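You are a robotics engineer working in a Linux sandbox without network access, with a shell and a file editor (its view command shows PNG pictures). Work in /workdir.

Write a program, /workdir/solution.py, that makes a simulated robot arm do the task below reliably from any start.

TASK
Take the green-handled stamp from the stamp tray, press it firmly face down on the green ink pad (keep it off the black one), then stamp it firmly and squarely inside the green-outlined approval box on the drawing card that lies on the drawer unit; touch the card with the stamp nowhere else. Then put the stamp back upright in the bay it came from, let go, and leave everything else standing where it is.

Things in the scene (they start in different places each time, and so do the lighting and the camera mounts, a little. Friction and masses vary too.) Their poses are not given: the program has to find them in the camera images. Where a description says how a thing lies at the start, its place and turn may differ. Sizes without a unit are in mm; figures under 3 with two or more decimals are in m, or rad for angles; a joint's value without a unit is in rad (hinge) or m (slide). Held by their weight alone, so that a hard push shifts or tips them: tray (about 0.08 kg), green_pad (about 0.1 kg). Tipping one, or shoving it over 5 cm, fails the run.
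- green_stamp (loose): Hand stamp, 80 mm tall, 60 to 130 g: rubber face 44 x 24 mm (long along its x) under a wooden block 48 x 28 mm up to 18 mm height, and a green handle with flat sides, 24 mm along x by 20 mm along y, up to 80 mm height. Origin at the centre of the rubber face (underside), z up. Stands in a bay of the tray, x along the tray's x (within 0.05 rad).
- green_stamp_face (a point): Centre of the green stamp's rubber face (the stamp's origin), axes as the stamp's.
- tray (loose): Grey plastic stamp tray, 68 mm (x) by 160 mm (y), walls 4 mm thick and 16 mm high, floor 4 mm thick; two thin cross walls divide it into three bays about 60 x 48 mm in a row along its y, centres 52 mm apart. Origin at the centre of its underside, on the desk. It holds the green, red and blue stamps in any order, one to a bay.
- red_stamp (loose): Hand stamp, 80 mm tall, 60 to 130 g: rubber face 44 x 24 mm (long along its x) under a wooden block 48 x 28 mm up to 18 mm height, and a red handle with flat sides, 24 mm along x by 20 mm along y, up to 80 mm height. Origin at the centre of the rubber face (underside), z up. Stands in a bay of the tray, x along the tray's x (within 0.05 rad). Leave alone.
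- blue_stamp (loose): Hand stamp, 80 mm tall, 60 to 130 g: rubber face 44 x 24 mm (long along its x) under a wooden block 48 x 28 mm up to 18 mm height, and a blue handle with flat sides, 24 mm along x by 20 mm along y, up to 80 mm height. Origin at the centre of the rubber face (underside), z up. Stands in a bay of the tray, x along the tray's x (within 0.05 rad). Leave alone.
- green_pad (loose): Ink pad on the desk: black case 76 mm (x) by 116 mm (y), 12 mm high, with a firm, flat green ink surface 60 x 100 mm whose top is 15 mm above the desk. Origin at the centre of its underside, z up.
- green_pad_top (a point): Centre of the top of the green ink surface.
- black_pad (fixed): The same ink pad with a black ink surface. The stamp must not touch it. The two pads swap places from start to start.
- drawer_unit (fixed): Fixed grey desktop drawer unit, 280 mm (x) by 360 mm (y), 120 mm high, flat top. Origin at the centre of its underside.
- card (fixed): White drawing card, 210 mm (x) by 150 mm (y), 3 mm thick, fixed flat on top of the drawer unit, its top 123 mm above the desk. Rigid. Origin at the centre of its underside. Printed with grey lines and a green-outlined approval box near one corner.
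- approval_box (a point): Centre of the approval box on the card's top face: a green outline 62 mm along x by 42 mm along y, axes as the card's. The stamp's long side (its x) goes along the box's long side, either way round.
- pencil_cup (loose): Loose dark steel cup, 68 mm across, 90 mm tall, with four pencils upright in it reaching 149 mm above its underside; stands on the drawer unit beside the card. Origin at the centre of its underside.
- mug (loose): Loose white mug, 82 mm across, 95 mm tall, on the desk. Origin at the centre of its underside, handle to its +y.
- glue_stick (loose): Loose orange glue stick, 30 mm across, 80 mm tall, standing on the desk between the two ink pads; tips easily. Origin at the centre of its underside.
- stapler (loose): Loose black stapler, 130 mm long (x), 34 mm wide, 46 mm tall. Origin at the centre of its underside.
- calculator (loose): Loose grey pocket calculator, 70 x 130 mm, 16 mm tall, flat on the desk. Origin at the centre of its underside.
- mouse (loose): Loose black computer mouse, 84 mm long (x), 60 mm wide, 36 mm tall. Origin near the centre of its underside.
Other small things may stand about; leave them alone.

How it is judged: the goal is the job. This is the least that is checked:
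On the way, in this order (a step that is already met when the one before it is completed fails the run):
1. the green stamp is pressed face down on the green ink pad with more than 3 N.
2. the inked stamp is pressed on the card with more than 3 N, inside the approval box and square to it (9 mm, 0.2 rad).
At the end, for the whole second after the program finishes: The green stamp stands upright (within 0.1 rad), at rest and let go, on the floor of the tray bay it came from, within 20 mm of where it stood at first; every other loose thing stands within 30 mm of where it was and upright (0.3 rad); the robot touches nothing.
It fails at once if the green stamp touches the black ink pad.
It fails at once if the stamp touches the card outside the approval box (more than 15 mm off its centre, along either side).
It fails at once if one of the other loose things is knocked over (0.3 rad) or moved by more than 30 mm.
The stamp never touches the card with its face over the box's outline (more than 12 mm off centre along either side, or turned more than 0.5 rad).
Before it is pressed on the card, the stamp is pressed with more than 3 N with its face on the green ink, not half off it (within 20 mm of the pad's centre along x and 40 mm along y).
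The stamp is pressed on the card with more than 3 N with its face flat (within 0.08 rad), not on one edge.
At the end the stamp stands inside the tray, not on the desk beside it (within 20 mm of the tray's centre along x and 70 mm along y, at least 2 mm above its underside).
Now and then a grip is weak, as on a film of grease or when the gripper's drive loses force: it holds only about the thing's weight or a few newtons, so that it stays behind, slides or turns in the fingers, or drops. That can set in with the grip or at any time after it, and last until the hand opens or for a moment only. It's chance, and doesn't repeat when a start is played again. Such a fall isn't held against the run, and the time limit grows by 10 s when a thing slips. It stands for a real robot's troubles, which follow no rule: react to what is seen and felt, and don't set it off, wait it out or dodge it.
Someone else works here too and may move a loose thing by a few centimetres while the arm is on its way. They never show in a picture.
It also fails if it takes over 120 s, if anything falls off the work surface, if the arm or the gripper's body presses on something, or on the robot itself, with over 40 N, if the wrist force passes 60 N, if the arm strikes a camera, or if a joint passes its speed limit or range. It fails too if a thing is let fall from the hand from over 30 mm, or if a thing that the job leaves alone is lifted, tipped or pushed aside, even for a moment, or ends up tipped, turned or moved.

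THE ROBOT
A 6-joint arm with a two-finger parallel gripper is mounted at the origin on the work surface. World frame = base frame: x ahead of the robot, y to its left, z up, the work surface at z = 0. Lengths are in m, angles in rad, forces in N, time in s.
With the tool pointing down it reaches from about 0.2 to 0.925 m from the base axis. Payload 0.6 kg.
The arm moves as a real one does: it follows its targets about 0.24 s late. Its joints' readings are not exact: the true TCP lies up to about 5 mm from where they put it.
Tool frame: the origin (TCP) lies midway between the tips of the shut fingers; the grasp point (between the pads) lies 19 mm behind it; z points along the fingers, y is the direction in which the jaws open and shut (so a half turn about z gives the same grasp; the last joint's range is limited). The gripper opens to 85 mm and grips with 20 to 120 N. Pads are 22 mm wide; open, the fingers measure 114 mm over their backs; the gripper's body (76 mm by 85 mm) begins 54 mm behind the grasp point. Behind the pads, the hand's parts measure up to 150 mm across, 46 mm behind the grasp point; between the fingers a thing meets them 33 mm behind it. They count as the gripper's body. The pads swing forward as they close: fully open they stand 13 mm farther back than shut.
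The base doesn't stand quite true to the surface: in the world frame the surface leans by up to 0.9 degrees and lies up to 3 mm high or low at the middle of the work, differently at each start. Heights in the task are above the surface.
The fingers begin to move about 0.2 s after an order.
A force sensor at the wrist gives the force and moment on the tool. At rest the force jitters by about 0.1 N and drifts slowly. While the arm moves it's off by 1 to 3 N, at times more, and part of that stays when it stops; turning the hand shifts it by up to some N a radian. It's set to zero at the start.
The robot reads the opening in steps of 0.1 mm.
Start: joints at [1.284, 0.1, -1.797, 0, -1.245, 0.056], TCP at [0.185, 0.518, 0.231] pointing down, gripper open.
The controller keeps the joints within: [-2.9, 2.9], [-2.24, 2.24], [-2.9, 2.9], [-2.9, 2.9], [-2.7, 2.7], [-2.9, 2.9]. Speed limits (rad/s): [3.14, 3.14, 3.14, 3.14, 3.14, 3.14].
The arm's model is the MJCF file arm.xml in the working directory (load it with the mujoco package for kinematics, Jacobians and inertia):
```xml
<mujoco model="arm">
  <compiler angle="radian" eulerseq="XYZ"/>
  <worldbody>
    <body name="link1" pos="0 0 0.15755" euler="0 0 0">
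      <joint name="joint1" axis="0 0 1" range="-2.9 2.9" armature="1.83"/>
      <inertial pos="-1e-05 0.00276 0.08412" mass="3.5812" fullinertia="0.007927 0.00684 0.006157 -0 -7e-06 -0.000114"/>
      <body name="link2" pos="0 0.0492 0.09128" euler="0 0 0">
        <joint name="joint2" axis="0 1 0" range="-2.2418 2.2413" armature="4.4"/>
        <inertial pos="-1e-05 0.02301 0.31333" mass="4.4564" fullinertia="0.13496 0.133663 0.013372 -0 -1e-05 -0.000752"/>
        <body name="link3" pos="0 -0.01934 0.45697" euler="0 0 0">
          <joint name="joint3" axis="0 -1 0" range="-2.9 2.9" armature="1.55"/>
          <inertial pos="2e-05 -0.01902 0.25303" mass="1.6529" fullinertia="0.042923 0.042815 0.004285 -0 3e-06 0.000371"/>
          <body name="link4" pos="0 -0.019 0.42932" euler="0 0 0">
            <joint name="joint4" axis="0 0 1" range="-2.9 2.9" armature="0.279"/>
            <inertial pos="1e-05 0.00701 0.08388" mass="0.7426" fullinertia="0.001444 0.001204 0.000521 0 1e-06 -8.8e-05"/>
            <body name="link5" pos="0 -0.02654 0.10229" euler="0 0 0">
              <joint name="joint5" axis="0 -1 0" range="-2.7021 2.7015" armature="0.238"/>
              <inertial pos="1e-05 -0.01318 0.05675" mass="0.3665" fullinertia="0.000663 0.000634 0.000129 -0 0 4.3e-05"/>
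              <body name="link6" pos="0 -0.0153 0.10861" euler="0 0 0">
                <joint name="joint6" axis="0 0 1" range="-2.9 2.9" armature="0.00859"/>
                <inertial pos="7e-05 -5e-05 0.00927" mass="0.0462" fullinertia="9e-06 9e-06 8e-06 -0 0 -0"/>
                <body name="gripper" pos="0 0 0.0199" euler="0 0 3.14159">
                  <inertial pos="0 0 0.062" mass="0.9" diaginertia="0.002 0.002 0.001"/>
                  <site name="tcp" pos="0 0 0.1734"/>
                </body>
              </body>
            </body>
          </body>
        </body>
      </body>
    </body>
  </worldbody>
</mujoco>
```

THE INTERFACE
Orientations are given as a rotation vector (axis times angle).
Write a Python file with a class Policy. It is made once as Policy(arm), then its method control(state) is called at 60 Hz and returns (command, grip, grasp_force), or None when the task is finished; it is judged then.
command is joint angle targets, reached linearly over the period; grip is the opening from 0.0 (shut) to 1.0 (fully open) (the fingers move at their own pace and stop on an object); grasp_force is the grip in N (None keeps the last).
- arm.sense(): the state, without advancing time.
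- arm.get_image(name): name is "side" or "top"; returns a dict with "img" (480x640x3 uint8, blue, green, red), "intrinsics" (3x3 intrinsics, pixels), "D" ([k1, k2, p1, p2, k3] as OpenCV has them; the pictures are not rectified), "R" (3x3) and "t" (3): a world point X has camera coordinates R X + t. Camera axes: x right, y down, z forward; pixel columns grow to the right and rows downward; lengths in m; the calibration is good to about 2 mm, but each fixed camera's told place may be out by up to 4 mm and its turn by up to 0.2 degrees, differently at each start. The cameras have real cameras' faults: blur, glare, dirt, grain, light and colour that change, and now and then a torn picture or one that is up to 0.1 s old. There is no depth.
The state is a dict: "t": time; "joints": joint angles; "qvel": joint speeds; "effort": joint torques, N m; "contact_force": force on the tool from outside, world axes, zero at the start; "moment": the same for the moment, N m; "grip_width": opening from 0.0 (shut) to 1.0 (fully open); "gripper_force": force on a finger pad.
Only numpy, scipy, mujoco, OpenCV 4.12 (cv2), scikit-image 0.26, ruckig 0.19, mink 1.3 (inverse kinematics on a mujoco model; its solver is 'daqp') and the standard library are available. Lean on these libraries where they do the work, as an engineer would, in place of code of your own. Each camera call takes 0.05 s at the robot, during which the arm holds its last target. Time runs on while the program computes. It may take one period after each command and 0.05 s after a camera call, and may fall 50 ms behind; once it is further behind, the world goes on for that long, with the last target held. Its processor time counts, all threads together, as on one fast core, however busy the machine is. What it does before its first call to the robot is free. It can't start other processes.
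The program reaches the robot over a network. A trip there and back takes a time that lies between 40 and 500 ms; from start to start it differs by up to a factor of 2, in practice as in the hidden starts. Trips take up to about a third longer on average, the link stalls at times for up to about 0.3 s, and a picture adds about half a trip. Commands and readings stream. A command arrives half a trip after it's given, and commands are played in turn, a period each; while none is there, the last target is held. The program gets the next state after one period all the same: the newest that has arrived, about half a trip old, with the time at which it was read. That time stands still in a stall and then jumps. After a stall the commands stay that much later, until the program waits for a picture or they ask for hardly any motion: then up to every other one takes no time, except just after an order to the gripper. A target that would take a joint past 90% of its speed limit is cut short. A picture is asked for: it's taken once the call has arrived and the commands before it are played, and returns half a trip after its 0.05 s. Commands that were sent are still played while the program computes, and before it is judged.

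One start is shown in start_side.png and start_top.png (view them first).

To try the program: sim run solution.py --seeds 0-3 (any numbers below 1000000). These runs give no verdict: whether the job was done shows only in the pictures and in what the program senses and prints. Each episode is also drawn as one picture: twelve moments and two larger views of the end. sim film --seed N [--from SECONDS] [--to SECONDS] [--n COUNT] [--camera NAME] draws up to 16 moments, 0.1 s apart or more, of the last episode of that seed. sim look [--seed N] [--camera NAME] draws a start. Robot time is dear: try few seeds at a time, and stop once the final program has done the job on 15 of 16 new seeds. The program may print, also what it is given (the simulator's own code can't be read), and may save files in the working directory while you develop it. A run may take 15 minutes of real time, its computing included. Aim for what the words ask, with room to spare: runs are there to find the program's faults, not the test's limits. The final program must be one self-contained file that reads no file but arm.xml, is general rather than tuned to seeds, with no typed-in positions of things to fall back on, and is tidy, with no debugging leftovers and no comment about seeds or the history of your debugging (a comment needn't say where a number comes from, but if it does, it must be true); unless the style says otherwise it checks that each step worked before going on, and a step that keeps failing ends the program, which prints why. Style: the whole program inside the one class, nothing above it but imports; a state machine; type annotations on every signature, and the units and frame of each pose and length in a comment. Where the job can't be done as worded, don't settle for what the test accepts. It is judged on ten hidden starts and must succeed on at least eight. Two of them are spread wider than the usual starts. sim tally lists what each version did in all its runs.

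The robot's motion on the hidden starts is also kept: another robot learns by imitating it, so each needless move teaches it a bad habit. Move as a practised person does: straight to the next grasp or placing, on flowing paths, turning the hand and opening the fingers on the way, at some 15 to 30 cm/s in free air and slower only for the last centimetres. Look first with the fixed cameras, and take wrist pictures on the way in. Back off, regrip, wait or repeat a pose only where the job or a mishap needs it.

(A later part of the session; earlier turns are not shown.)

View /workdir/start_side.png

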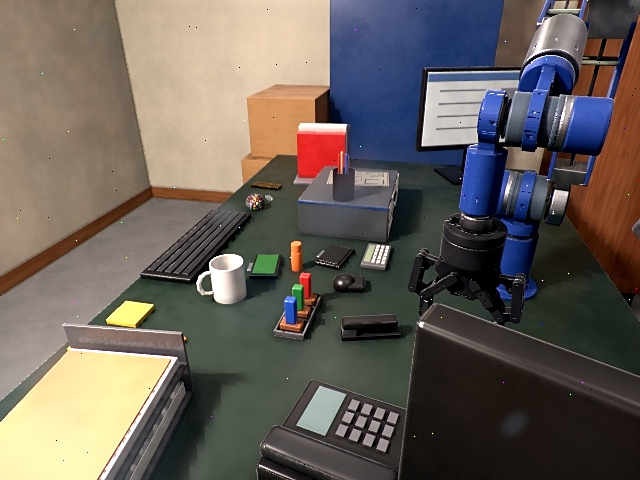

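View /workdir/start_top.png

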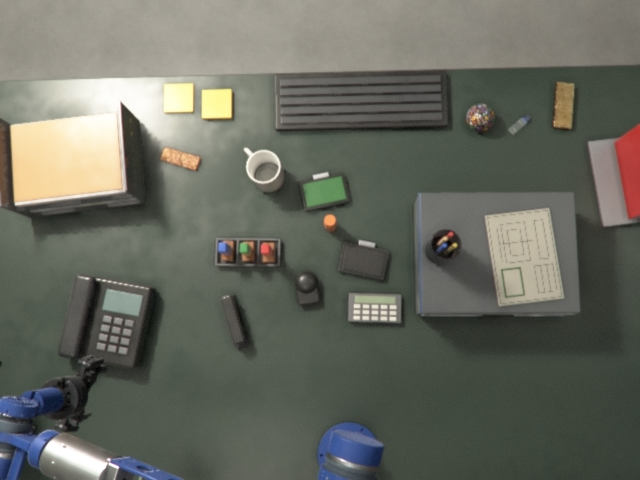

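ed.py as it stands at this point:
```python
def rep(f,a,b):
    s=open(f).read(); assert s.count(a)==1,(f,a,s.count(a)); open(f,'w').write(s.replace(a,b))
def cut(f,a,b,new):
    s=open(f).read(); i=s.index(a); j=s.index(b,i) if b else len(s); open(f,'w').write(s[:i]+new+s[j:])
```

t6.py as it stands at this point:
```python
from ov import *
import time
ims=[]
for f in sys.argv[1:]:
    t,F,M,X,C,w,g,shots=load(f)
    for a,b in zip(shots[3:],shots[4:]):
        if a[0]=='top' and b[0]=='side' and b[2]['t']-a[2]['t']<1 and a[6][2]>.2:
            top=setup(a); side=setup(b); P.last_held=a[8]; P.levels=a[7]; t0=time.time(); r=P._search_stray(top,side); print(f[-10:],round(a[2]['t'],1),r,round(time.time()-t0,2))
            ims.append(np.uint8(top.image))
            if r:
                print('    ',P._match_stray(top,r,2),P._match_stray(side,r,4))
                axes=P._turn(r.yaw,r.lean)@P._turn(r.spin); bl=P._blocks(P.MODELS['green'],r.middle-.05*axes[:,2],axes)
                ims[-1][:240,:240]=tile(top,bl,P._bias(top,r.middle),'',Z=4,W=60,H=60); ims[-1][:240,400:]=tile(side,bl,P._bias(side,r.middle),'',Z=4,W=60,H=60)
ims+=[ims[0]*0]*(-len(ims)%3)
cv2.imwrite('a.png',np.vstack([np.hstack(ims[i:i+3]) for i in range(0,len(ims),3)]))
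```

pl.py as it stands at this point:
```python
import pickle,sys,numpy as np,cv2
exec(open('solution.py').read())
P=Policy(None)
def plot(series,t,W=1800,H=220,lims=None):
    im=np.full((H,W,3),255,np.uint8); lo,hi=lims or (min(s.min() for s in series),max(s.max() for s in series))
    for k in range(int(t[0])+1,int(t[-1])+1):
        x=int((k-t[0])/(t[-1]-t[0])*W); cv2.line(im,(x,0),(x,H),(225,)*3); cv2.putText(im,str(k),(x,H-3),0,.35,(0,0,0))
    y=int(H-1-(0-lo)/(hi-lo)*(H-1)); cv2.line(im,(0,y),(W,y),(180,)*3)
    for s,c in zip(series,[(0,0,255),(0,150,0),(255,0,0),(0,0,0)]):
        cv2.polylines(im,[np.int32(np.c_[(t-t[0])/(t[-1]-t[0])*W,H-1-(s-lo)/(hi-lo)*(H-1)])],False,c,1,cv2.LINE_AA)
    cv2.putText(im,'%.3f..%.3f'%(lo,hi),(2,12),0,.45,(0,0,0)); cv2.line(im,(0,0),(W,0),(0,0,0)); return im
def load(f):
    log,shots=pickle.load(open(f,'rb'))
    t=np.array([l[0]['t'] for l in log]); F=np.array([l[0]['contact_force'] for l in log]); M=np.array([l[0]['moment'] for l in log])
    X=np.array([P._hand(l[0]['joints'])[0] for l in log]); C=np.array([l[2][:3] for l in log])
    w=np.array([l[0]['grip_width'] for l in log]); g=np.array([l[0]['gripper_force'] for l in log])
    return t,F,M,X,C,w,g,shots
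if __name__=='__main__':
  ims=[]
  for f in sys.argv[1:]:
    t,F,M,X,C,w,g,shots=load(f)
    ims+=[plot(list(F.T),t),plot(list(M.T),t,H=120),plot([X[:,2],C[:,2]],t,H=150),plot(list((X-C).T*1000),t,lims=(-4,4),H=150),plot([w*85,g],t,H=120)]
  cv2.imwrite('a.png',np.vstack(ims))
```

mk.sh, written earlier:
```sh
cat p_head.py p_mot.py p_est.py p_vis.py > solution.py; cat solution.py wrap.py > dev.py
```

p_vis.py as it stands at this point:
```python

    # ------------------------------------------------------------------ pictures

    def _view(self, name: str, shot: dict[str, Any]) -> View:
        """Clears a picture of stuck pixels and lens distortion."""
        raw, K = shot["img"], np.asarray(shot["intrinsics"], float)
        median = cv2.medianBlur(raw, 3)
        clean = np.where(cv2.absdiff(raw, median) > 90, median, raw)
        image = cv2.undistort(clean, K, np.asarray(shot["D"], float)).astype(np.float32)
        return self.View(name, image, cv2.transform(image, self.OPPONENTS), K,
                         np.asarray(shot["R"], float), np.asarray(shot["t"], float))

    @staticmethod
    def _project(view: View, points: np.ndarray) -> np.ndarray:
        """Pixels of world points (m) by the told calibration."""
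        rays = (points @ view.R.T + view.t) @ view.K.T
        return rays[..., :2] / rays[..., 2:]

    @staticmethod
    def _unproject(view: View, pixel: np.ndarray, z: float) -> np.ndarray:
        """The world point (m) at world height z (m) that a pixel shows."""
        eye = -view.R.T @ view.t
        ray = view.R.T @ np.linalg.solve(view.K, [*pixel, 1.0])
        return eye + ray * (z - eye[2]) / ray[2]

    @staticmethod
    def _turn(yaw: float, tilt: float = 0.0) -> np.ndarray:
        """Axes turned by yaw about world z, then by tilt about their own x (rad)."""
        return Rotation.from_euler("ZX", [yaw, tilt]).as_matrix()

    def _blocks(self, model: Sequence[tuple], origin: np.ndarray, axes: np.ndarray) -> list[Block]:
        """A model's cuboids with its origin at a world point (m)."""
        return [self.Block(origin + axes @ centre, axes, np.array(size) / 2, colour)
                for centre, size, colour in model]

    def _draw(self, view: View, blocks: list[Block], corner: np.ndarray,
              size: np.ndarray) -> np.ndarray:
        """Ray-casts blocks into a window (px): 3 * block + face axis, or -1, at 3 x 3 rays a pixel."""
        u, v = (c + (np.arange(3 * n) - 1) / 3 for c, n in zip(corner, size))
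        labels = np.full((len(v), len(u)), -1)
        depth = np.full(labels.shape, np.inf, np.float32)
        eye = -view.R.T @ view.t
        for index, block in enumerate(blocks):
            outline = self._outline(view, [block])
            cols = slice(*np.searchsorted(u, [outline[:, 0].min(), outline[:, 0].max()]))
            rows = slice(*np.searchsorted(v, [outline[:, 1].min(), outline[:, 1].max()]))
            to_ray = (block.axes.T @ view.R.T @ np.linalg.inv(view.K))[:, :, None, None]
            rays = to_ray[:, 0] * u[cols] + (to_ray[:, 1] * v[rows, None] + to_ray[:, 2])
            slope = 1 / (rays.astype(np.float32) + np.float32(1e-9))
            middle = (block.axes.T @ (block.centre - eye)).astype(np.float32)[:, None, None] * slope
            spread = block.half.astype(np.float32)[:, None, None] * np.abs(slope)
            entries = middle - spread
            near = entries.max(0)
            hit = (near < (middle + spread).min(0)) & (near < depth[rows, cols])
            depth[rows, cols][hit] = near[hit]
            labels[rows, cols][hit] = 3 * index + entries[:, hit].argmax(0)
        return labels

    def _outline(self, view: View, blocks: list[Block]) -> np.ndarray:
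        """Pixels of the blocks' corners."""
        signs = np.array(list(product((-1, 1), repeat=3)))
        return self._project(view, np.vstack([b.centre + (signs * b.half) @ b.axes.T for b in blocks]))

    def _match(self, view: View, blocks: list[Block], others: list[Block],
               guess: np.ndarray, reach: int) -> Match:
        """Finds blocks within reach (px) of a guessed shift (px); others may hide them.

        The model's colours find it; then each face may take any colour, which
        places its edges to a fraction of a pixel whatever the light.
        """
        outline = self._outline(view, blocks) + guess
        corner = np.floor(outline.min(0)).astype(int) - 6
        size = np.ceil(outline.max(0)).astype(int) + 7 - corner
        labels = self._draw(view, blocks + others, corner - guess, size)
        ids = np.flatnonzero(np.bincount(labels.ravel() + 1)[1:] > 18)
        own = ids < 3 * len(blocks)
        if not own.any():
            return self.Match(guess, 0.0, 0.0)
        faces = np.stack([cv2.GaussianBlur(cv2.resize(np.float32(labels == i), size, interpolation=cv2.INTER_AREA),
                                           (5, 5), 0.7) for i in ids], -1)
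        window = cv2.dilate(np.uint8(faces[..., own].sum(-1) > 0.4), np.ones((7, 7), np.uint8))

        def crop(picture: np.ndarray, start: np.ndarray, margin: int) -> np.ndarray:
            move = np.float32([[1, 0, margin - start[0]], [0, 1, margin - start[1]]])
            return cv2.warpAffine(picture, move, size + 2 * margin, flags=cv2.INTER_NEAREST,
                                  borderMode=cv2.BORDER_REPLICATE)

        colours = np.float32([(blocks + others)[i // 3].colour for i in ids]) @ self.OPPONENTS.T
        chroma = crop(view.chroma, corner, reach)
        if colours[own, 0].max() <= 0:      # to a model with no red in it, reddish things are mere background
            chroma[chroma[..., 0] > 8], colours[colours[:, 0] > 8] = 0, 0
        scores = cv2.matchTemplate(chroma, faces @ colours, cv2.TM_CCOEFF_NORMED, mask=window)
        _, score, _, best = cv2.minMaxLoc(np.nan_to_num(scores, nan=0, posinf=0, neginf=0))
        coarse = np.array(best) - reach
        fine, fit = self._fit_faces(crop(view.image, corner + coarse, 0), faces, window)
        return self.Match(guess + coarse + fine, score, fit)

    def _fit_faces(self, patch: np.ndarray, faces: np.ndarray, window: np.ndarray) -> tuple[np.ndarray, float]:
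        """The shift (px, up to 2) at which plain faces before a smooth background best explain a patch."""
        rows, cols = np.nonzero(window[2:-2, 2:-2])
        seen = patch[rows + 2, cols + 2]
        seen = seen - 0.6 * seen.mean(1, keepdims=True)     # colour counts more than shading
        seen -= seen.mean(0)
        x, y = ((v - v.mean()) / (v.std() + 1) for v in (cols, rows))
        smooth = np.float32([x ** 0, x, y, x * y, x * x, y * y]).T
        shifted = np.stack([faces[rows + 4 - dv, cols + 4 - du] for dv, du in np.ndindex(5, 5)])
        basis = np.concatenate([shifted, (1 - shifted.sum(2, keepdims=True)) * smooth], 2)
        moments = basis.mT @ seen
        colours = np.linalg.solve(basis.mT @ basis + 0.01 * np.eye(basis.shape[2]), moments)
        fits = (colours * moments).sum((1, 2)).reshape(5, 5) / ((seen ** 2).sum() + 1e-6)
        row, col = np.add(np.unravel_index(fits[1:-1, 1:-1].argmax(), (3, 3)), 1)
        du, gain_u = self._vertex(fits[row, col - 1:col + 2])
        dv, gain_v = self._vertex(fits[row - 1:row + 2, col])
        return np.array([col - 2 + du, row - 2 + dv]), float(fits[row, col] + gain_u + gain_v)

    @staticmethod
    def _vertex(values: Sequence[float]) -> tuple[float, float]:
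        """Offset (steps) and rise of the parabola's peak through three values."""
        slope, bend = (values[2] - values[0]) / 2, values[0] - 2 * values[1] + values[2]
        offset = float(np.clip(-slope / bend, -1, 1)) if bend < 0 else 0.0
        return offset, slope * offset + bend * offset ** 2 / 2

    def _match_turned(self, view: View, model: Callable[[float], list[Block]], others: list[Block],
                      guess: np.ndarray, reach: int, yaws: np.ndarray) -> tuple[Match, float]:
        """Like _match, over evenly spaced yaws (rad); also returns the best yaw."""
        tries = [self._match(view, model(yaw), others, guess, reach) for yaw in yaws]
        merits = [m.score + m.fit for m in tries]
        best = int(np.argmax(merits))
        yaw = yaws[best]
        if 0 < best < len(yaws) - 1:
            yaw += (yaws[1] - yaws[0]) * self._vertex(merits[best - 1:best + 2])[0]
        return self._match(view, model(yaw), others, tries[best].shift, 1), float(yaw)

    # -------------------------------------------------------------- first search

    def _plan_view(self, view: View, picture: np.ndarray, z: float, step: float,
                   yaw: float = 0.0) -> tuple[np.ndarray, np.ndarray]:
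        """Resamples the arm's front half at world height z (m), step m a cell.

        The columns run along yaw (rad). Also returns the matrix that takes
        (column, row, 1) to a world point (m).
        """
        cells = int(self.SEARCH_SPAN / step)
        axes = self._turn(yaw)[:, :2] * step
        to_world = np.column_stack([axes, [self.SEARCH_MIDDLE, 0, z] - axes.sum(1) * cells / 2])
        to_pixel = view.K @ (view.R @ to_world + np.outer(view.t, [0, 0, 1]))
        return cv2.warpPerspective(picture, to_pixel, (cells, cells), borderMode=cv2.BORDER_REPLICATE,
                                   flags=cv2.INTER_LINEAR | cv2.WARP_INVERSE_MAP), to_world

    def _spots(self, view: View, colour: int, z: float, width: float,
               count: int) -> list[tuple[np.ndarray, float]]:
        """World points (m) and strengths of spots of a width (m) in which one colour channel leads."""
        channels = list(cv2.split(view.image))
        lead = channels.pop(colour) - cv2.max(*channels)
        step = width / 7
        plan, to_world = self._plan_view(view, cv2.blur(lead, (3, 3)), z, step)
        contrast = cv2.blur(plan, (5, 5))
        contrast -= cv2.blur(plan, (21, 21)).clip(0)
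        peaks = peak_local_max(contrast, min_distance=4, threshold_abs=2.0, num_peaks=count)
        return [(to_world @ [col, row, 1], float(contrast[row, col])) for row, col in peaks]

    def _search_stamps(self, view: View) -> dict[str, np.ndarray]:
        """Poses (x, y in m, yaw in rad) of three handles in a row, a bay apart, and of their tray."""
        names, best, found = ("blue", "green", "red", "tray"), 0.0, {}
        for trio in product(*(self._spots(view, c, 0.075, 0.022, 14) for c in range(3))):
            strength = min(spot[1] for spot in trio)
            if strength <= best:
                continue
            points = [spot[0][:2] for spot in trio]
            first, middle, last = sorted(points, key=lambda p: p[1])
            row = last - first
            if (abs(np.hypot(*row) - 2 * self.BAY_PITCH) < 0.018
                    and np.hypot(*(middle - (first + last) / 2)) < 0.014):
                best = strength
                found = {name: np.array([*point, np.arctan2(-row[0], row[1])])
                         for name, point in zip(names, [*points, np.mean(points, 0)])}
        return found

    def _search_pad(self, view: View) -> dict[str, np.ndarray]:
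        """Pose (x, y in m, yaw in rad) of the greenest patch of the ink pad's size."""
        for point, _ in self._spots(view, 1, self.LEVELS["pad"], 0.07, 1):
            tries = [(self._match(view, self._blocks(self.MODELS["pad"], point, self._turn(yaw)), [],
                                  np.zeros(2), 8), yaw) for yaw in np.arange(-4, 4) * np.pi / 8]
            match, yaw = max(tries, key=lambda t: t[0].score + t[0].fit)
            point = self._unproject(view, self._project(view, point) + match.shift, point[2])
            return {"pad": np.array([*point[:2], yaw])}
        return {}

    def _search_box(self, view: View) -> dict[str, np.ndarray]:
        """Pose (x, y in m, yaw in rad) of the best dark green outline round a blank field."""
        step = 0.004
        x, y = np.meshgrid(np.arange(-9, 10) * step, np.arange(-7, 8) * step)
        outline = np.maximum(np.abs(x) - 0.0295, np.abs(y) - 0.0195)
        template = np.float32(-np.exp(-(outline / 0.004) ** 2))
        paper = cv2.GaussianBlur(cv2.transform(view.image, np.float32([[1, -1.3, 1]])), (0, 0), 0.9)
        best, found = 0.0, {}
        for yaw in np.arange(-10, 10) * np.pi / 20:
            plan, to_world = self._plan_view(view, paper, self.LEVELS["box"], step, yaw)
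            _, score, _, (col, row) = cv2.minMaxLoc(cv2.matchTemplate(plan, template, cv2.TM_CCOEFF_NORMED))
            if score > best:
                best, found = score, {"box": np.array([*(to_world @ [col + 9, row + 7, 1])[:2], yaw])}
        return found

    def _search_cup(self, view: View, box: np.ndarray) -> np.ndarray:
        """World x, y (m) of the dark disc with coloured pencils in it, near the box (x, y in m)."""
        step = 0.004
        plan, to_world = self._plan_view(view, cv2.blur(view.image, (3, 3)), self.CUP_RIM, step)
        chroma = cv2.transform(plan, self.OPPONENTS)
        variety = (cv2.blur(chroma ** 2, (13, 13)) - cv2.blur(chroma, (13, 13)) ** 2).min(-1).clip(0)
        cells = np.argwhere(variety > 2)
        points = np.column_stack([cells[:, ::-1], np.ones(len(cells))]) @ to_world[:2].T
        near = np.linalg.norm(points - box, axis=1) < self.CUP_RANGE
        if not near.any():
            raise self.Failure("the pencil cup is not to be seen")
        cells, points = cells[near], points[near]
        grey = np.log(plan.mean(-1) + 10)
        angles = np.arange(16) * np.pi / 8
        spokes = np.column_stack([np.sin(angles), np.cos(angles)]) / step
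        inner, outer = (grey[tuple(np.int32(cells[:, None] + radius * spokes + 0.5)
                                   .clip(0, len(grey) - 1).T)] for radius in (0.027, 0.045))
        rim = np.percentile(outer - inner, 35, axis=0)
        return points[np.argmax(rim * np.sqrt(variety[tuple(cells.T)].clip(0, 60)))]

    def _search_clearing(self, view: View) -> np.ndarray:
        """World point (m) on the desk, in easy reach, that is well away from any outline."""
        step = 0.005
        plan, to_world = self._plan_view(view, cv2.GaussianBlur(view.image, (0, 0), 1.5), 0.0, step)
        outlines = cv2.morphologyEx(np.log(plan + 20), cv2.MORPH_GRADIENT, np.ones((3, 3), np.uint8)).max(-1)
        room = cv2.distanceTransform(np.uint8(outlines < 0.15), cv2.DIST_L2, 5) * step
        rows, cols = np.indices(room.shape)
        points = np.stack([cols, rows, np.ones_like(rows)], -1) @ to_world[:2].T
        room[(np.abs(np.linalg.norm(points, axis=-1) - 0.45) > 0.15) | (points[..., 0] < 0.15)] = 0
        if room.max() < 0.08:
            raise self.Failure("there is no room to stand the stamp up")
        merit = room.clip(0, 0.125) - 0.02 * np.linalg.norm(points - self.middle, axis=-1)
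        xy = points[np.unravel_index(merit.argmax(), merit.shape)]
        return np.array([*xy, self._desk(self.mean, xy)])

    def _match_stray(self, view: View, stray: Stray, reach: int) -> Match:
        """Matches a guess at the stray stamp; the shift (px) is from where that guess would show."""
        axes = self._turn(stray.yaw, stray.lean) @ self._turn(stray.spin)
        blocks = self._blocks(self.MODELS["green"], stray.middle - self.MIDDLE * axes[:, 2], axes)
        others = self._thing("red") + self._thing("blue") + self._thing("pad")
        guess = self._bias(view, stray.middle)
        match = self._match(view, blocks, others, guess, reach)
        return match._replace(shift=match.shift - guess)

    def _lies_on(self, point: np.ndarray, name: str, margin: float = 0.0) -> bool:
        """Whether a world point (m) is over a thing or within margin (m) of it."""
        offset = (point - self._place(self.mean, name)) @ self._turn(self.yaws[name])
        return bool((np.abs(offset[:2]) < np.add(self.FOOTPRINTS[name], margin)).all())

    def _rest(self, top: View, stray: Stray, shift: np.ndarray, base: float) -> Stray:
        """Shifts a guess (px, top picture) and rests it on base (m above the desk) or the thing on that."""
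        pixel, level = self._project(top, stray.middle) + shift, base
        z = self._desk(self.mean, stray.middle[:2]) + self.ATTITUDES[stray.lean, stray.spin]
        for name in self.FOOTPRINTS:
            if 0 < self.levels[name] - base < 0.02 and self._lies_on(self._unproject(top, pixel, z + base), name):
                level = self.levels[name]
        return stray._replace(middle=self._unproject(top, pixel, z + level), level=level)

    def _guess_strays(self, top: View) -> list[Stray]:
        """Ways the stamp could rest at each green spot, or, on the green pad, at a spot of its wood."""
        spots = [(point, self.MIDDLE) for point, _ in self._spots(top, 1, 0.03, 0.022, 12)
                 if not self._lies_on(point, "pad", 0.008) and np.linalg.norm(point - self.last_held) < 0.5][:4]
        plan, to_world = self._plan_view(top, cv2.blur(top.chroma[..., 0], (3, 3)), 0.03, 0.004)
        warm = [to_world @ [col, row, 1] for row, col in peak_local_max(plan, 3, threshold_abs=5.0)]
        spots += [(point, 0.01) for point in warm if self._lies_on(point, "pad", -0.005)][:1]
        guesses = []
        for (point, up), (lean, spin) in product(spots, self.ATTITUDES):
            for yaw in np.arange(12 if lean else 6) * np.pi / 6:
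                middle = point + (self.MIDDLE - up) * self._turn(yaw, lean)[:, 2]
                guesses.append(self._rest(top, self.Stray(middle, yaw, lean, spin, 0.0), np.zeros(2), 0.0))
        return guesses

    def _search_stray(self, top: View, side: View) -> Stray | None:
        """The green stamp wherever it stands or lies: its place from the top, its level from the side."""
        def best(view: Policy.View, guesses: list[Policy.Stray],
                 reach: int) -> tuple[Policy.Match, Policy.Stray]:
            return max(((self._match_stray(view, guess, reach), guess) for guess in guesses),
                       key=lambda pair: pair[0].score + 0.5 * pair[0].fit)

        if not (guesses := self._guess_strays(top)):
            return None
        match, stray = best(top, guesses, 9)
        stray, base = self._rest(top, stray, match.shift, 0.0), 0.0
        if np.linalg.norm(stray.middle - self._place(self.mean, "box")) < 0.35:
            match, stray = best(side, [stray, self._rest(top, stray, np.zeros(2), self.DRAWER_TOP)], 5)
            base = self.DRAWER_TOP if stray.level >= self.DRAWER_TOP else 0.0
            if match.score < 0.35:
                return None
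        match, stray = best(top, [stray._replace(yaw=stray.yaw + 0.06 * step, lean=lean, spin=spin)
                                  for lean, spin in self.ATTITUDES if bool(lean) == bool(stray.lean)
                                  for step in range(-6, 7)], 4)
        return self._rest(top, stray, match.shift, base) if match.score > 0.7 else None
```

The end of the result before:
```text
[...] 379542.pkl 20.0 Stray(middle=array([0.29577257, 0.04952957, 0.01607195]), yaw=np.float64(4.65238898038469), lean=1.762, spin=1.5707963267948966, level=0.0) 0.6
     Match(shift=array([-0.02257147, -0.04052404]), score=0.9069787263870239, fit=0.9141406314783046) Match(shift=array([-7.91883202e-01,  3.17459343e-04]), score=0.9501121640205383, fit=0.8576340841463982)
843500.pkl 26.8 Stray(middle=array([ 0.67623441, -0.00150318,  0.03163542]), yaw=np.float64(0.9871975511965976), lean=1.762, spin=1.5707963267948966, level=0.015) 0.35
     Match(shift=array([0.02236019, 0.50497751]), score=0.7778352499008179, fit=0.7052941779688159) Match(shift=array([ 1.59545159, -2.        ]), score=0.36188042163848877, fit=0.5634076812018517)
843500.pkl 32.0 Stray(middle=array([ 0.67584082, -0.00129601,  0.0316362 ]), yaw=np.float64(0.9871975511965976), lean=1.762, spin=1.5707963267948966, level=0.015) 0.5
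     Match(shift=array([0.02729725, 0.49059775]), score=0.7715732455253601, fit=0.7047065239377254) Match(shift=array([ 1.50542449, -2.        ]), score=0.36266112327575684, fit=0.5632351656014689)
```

```bash
cd /workdir; python - <<'E'
from ed import *
cut('p_vis.py','    def _guess_strays(',None,'''    def _stray_spots(self, top: View) -> list[tuple[np.ndarray, float]]:
        """World points (m) that may be the stamp's handle or, on the green pad, its wood.

        With each comes how far (m) from the stamp's face that part is.
        """
        green = [(point, self.MIDDLE) for point, _ in self._spots(top, 1, 0.03, 0.022, 12)
                 if not self._lies_on(point, "pad", 0.008) and np.linalg.norm(point - self.last_held) < 0.5]
        plan, to_world = self._plan_view(top, cv2.blur(top.chroma[..., 0], (3, 3)), 0.03, 0.004)
        warm = [to_world @ [col, row, 1] for row, col in peak_local_max(plan, 3, threshold_abs=5.0)]
        return green[:4] + [(point, 0.01) for point in warm if self._lies_on(point, "pad", -0.005)][:1]

    def _search_stray(self, top: View, side: View) -> Stray | None:
        """The green stamp wherever it stands or lies, in the way that fits both pictures best."""
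        def best(guesses: list[Policy.Stray], reach: int, base: float) -> tuple[float, Policy.Stray]:
            match, guess = max(((self._match_stray(top, guess, reach), guess) for guess in guesses),
                               key=lambda pair: pair[0].score + 0.5 * pair[0].fit)
            return match.score, self._rest(top, guess, match.shift, base)

        found = []
        for (point, up), (lean, spin) in product(self._stray_spots(top), self.ATTITUDES):
            guesses = [self.Stray(point + (self.MIDDLE - up) * self._turn(yaw, lean)[:, 2], yaw, lean, spin, 0.0)
                       for yaw in np.arange(12 if lean else 6) * np.pi / 6]
            score, rough = best([self._rest(top, guess, np.zeros(2), 0.0) for guess in guesses], 9, 0.0)
            if score < 0.45:
                continue
            by_drawer = np.linalg.norm(rough.middle - self._place(self.mean, "box")) < 0.35
            for base in (0.0, self.DRAWER_TOP) if by_drawer else (0.0,):
                stray = self._rest(top, rough, np.zeros(2), base)
                for step in (0.2, 0.06):
                    score, stray = best([stray._replace(yaw=stray.yaw + step * k) for k in range(-2, 3)], 4, base)
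                second = self._match_stray(side, stray, 3).score
                if score > 0.7 and second > 0.5 or score > 0.85 and not by_drawer:
                    found.append((score + second, stray))
        return max(found, key=lambda pair: pair[0])[1] if found else None
''')
E
sh mk.sh; OMP_NUM_THREADS=1 python t6.py data/run_1799214818720910007.pkl data/run_1799214855022379542.pkl data/run_1799214877836843500.pkl
```

```text
910007.pkl 8.8 None 1.35
910007.pkl 12.5 Stray(middle=array([0.51936498, 0.37435181, 0.05349567]), yaw=np.float64(0.2), lean=0.0, spin=0.0, level=0.004) 1.05
     Match(shift=array([0.00573599, 0.00018272]), score=0.9425247311592102, fit=0.8704797669244353) Match(shift=array([ 0.07775932, -0.06886632]), score=0.8917596936225891, fit=0.8206324235356928)
379542.pkl 15.1 Stray(middle=array([0.29581316, 0.04987699, 0.01606927]), yaw=np.float64(4.65238898038469), lean=1.762, spin=1.5707963267948966, level=0.0) 0.77
     Match(shift=array([-0.02145262,  0.03365971]), score=0.9017847180366516, fit=0.9165752773359445) Match(shift=array([-0.70375698, -0.13431265]), score=0.9283603429794312, fit=0.8355412339138382)
379542.pkl 20.0 Stray(middle=array([0.29584008, 0.04954469, 0.01607095]), yaw=np.float64(4.65238898038469), lean=1.762, spin=1.5707963267948966, level=0.0) 0.78
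     Match(shift=array([-0.01754465,  0.00406037]), score=0.9067264795303345, fit=0.9145155650815596) Match(shift=array([-0.77178294,  0.00918592]), score=0.9505648016929626, fit=0.857332843797831)
843500.pkl 26.8 Stray(middle=array([0.66866376, 0.02070486, 0.06380462]), yaw=np.float64(0.2), lean=0.0, spin=0.0, level=0.015) 0.4
     Match(shift=array([ 0.01076472, -0.01270596]), score=0.878054141998291, fit=0.8753503098004196) Match(shift=array([-0.4217744 , -0.32192114]), score=0.8965471982955933, fit=0.8454232119726086)
843500.pkl 32.0 Stray(middle=array([0.66869142, 0.02070652, 0.0638046 ]), yaw=np.float64(0.2), lean=0.0, spin=0.0, level=0.015) 0.69
     Match(shift=array([0.00655489, 0.00257381]), score=0.8774933815002441, fit=0.8740818782259796) Match(shift=array([-0.38277982, -0.29038735]), score=0.8978211283683777, fit=0.8485773948139174)
```

```bash
cd /workdir; . ./fn.sh; mkinj "('stamp',1.0,0.032,0.3)" 9;  mkinj "('ink',1.5,0.0243,30)" 10; mkinj "('put_back',0,0.030,0.5)" 11; mkinj "('put_back',1.7,0.032,0.3)" 12
```

```text
seed 9: ran (61.19 s, 1.88 s of it while the program computed)
  peaks (forces smoothed over 0.04 s; joint_speed as a share of its limit): {'wrist_N': 24.02, 'joint_speed': 0.64}; upsets: ['green_pad was moved 22 mm at 8.3 s']
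  printed:
      t4.6 track ['green', 'red', 'blue'] side [0.1 0.3] [0.95 0.89]
      t9.1 upd _measure_held  side [ 0.6  -0.05] True [0.94 0.87]
      t9.1 track ['pad'] side [ 7.1 -1. ] [0.98 0.88]
    pad: moved by 20 mm, 0.01 rad
      t11.8 felt pad in 1.4 s [0.4 0.  0.4] sd [2.6 3.4 1.8]
    stamp: the stamp is not in the hand
      t15.5 stray Stray(middle=array([0.28884899, 0.04373588, 0.01613589]), yaw=np.float64(5.035987755982989), lean=1.762, spin=1.5707963267948966, level=0.0)
      t27.0 felt box in 2.6 s [ -32.7  406.9 -156.5] sd [2.  2.8 2.5]
      t36.3 felt box in 2.1 s [ -52.2  286.2 -102. ] sd [2.  2.9 2.4]
      t40.4 track ['green'] side [-1.   0.6] [0.96 0.9 ]
      t47.9 upd _measure_held  side [ 2.16 -0.48] True [0.9  0.92]
      t50.3 felt box in 1.7 s [ 0.1 -0.1 -1.6] sd [2.2 4.4 1.4]
      t55.1 upd _measure_held  side [-1.94 -0.54] True [0.95 0.86]
      t55.1 track ['red', 'blue'] side [ 0.1 -0.1] [0.96 0.89]
      t57.4 felt tray in 0.9 s [0.4 0.4 3.4] sd [1.5 3.  1.4]
      t59.6 track ['green'] side [-0.1 -0.4] [0.82 0.75]
    Done: inked, stamped and put back.
    data/run_1799215129793832034.pkl
seed 9 drawn, picture: /workdir/pics/film_16_9.png
seed 10: ran (44.01 s, 2.11 s of it while the program computed)
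  peaks (forces smoothed over 0.04 s; joint_speed as a share of its limit): {'wrist_N': 17.73, 'joint_speed': 0.47}
  printed:
      t4.3 track ['green', 'red', 'blue'] side [-0.9 -0.2] [0.84 0.74]
      t8.8 track ['pad'] side [ 0.4 -0.1] [0.81 0.74]
    ink: the stamp is not in the hand
      t10.7 stray None
      t16.4 stray Stray(middle=array([0.67742203, 0.12095312, 0.04883611]), yaw=np.float64(2.357993877991494), lean=0.0, spin=0.0, level=0.0)
      t20.5 track ['green'] side [1. 0.] [0.82 0.76]
      t24.7 upd _measure_held  side [-0.05 -0.13] True [0.95 0.86]
      t24.7 track ['pad'] side [ 0.1 -0. ] [0.96 0.77]
      t27.2 felt pad in 1.3 s [ 0.3 -0.1 -0.7] sd [2.  3.9 0.8]
      t31.1 upd _measure_held  side [ 0.55 -0.2 ] True [0.83 0.85]
      t33.5 felt box in 1.7 s [ 0.1 -0.2  0.5] sd [1.8 3.6 2.9]
      t38.2 upd _measure_held  side [-2.08 -1.03] True [0.79 0.82]
      t38.2 track ['red', 'blue'] side [-0.1  0.2] [0.89 0.84]
      t40.7 felt tray in 1.1 s [0.1 0.2 1.4] sd [1.7 2.5 1. ]
      t42.5 track ['green'] side [-1.2 -0. ] [0.87 0.68]
    Done: inked, stamped and put back.
    data/run_1799215185935170829.pkl
seed 10 drawn, picture: /workdir/pics/film_17_10.png
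seed 11: ran (84.73 s, 7.77 s of it while the program computed)
  peaks (forces smoothed over 0.04 s; joint_speed as a share of its limit): {'wrist_N': 24.99, 'joint_speed': 0.51}
  printed:
    survey: not seen clearly: box, box
    survey: not seen clearly: box, box
      t4.4 upd _measure green top [-0.48  0.17] True [0.88 0.89]
      t4.4 upd _measure red top [-0.47 -0.01] True [0.93 0.94]
      t4.4 upd _measure blue top [ 0.63 -0.27] True [0.93 0.93]
      t4.4 upd _measure tray top [0.14 0.22] True [0.8  0.92]
      t4.4 upd _measure pad top [-0.03  0.17] True [0.89 0.73]
      t4.4 upd _measure box top [ 3.34 -3.  ] True [0.09 0.82]
      t4.4 upd _measure green top [0.12 0.28] True [0.92 0.9 ]
      t4.4 upd _measure red top [0.02 0.13] True [0.95 0.94]
      t4.4 upd _measure blue top [0.15 0.06] True [0.93 0.92]
      t4.4 upd _measure tray top [0.02 0.16] True [0.78 0.92]
      t4.4 upd _measure pad top [0.01 0.23] True [0.9  0.77]
      t4.4 upd _measure box top [ 1.11 -2.  ] True [0.04 0.71]
      t7.2 track ['green', 'red', 'blue'] side [-0.2 -0. ] [0.92 0.83]
      t10.8 track ['pad'] top [-0.1 -0.1] [0.85 0.75]
      t13.5 felt pad in 1.2 s [ 0.3 -0.   1.2] sd [2.7 2.  2.2]
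      t17.1 upd _measure_held  side [-1.12 -1.2 ] True [0.74 0.86]
    stamp: the stamp is not in the hand
      t23.9 stray Stray(middle=array([0.80178086, 0.17802035, 0.01742698]), yaw=np.float64(4.975987755982989), lean=1.762, spin=1.5707963267948966, level=0.0)
      t38.4 felt box in 5.6 s [-255.9 -223.  -143.1] sd [2.5 2.7 3.2]
      t50.2 felt box in 4.7 s [-278.9 -343.4 -103.3] sd [2.5 2.7 3.1]
      t54.3 track ['green'] side [-1.5  0.9] [0.75 0.75]
      t61.7 upd _measure_held  side [-0.8   0.28] True [0.72 0.86]
    stamp: the stamp is not in the hand
      t68.7 stray None
      t73.6 stray None
    recover: the stamp is not to be seen
      t75.9 stray None
      t78.3 stray None
    recover: the stamp is not to be seen
      t80.5 stray None
      t82.4 stray None
    recover: the stamp is not to be seen
    Stopped in recover: it has been tried 4 times
    data/run_1799215229242424705.pkl
seed 11 drawn, picture: /workdir/pics/film_18_11.png
seed 12: stopped at 24.93 s: the arm or the gripper's body pressed on something with over 40 N (24.93 s, 1.56 s of it while the program computed)
  peaks (forces smoothed over 0.04 s; joint_speed as a share of its limit): {'wrist_N': 46.28, 'joint_speed': 0.31}
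  printed:
      t4.8 track ['green', 'red', 'blue'] side [-0.2 -0. ] [0.84 0.64]
      t8.5 track ['pad'] top [-0.1  0. ] [0.94 0.73]
      t11.2 felt pad in 1.2 s [ 0.7 -0.   2.5] sd [2.9 1.9 1.9]
      t14.6 upd _measure_held  side [ 1.75 -0.3 ] True [0.55 0.82]
      t16.8 felt box in 1.5 s [ 0.3 -0.2  0.2] sd [2.2 2.2 1.8]
    put_back: the stamp is not in the hand
      t21.2 stray Stray(middle=array([0.09210366, 0.04055894, 0.01034093]), yaw=np.float64(3.9887902047863903), lean=1.635, spin=0.0, level=0.0)
seed 12 drawn, picture: /workdir/pics/film_19_12.png
```

View /workdir/pics/film_18_11.png

View /workdir/pics/film_19_12.png

```bash
cd /workdir; python - <<'E'
from pl import *
log,sh=pickle.load(open('data/run_1799215229242424705.pkl','rb'))
ims=[]
for k in (0,3,6):
    v=P._view('top',sh[k][1]); b=P._search_box(v)['box']; print(b); im=np.uint8(v.image); cv2.circle(im,np.int32(P._project(v,np.array([*b[:2],.123]))),20,(255,0,255),1); ims.append(im)
z=[cv2.resize(i[150:330,380:620],(640,480),interpolation=cv2.INTER_CUBIC) for i in ims]
cv2.imwrite('a.png',np.vstack([np.hstack(ims),np.hstack(z)]))
E
```

View /workdir/a.png

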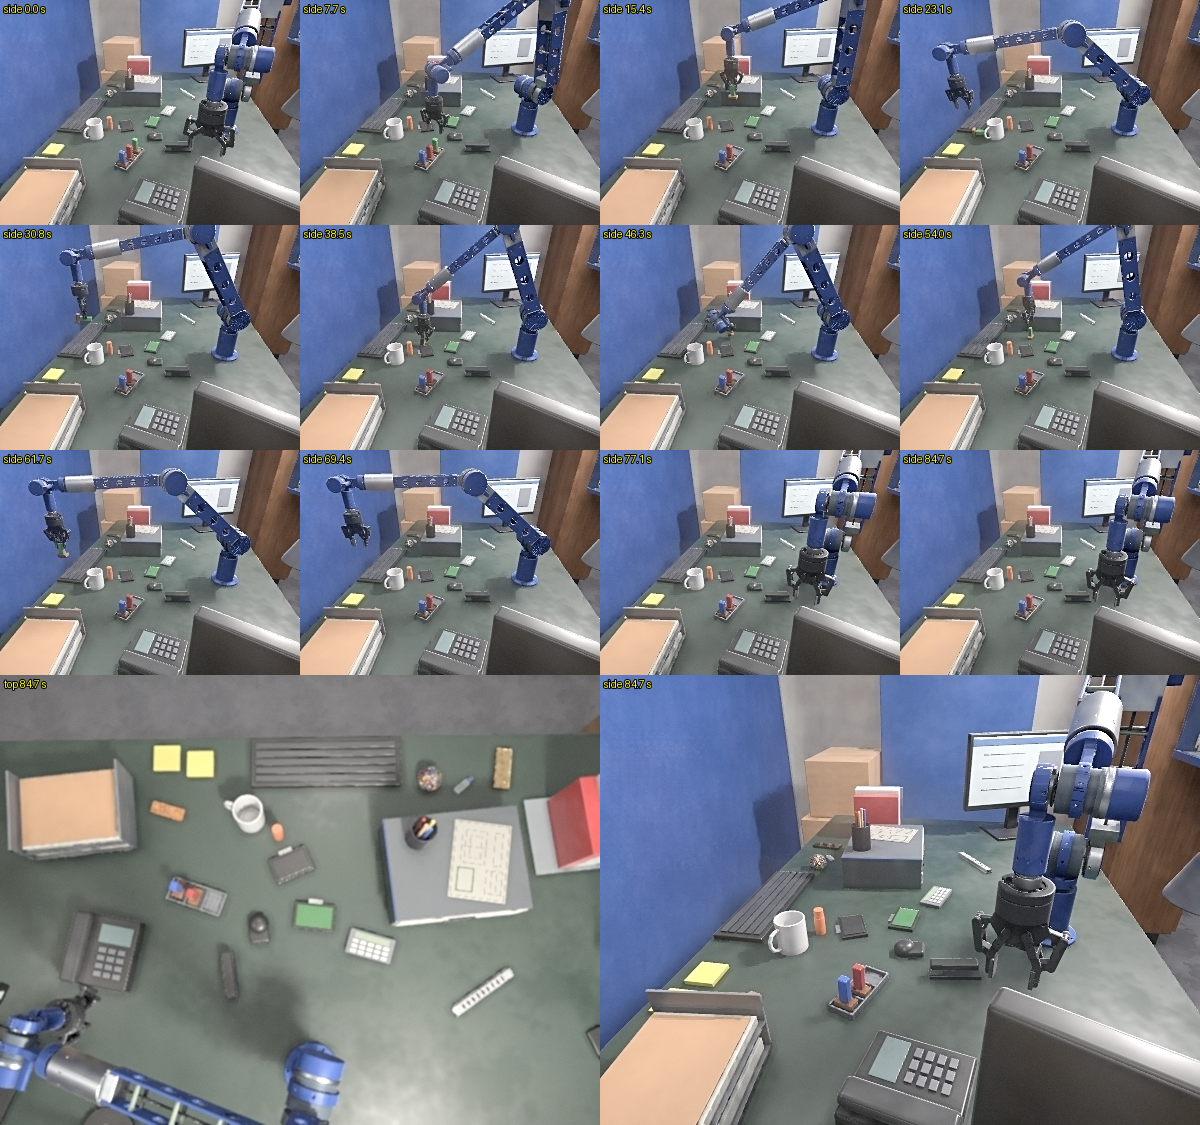

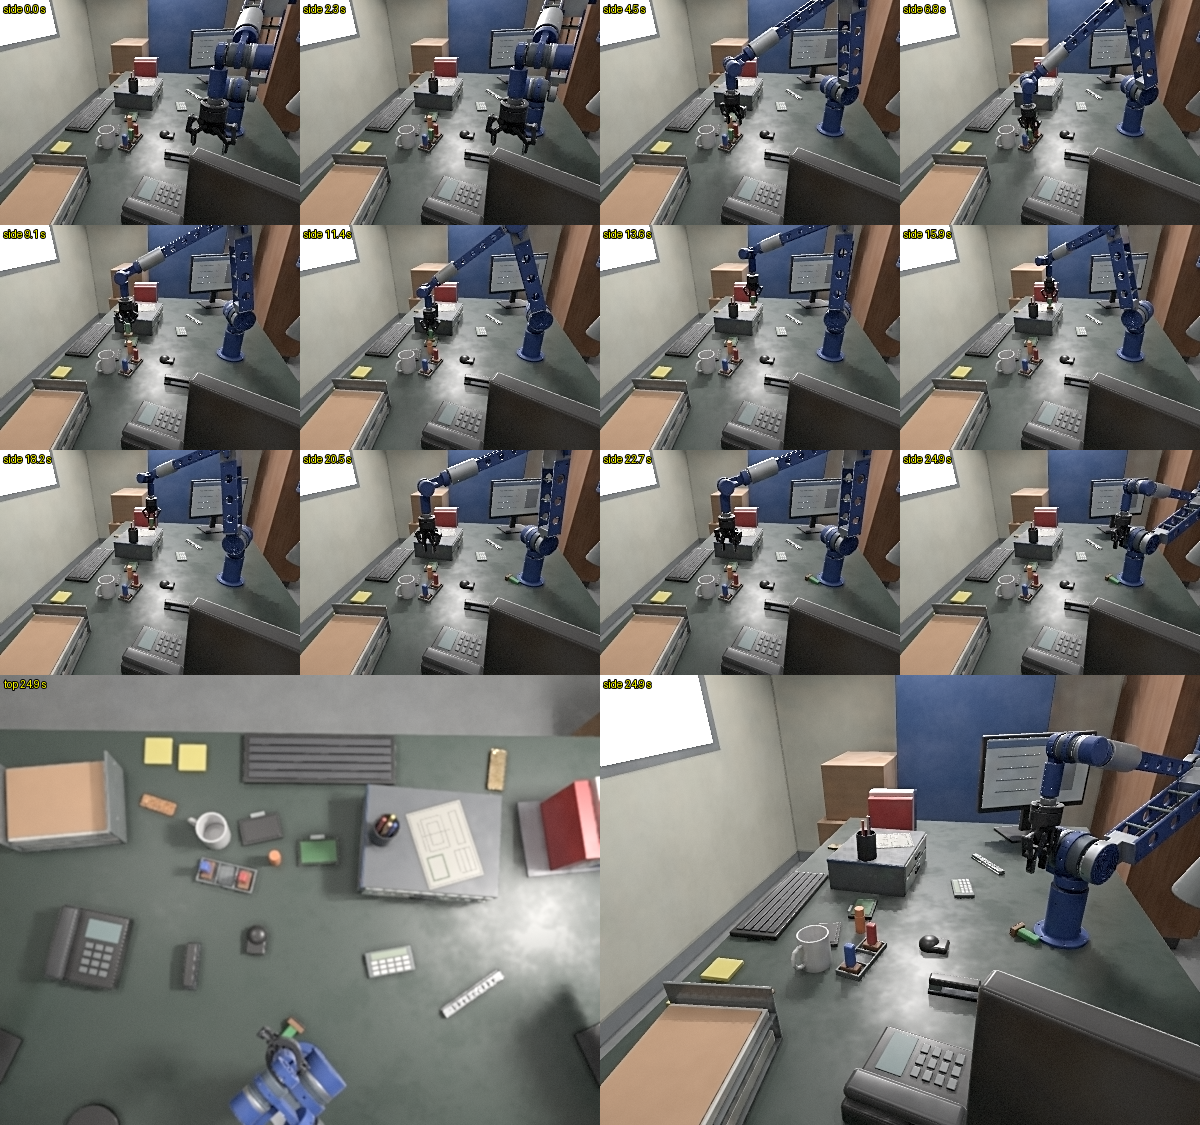

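```text
[ 0.774      -0.062      -1.57079633]
[ 1.11 -0.37  0.  ]
[0.862 0.182 0.   ]
```

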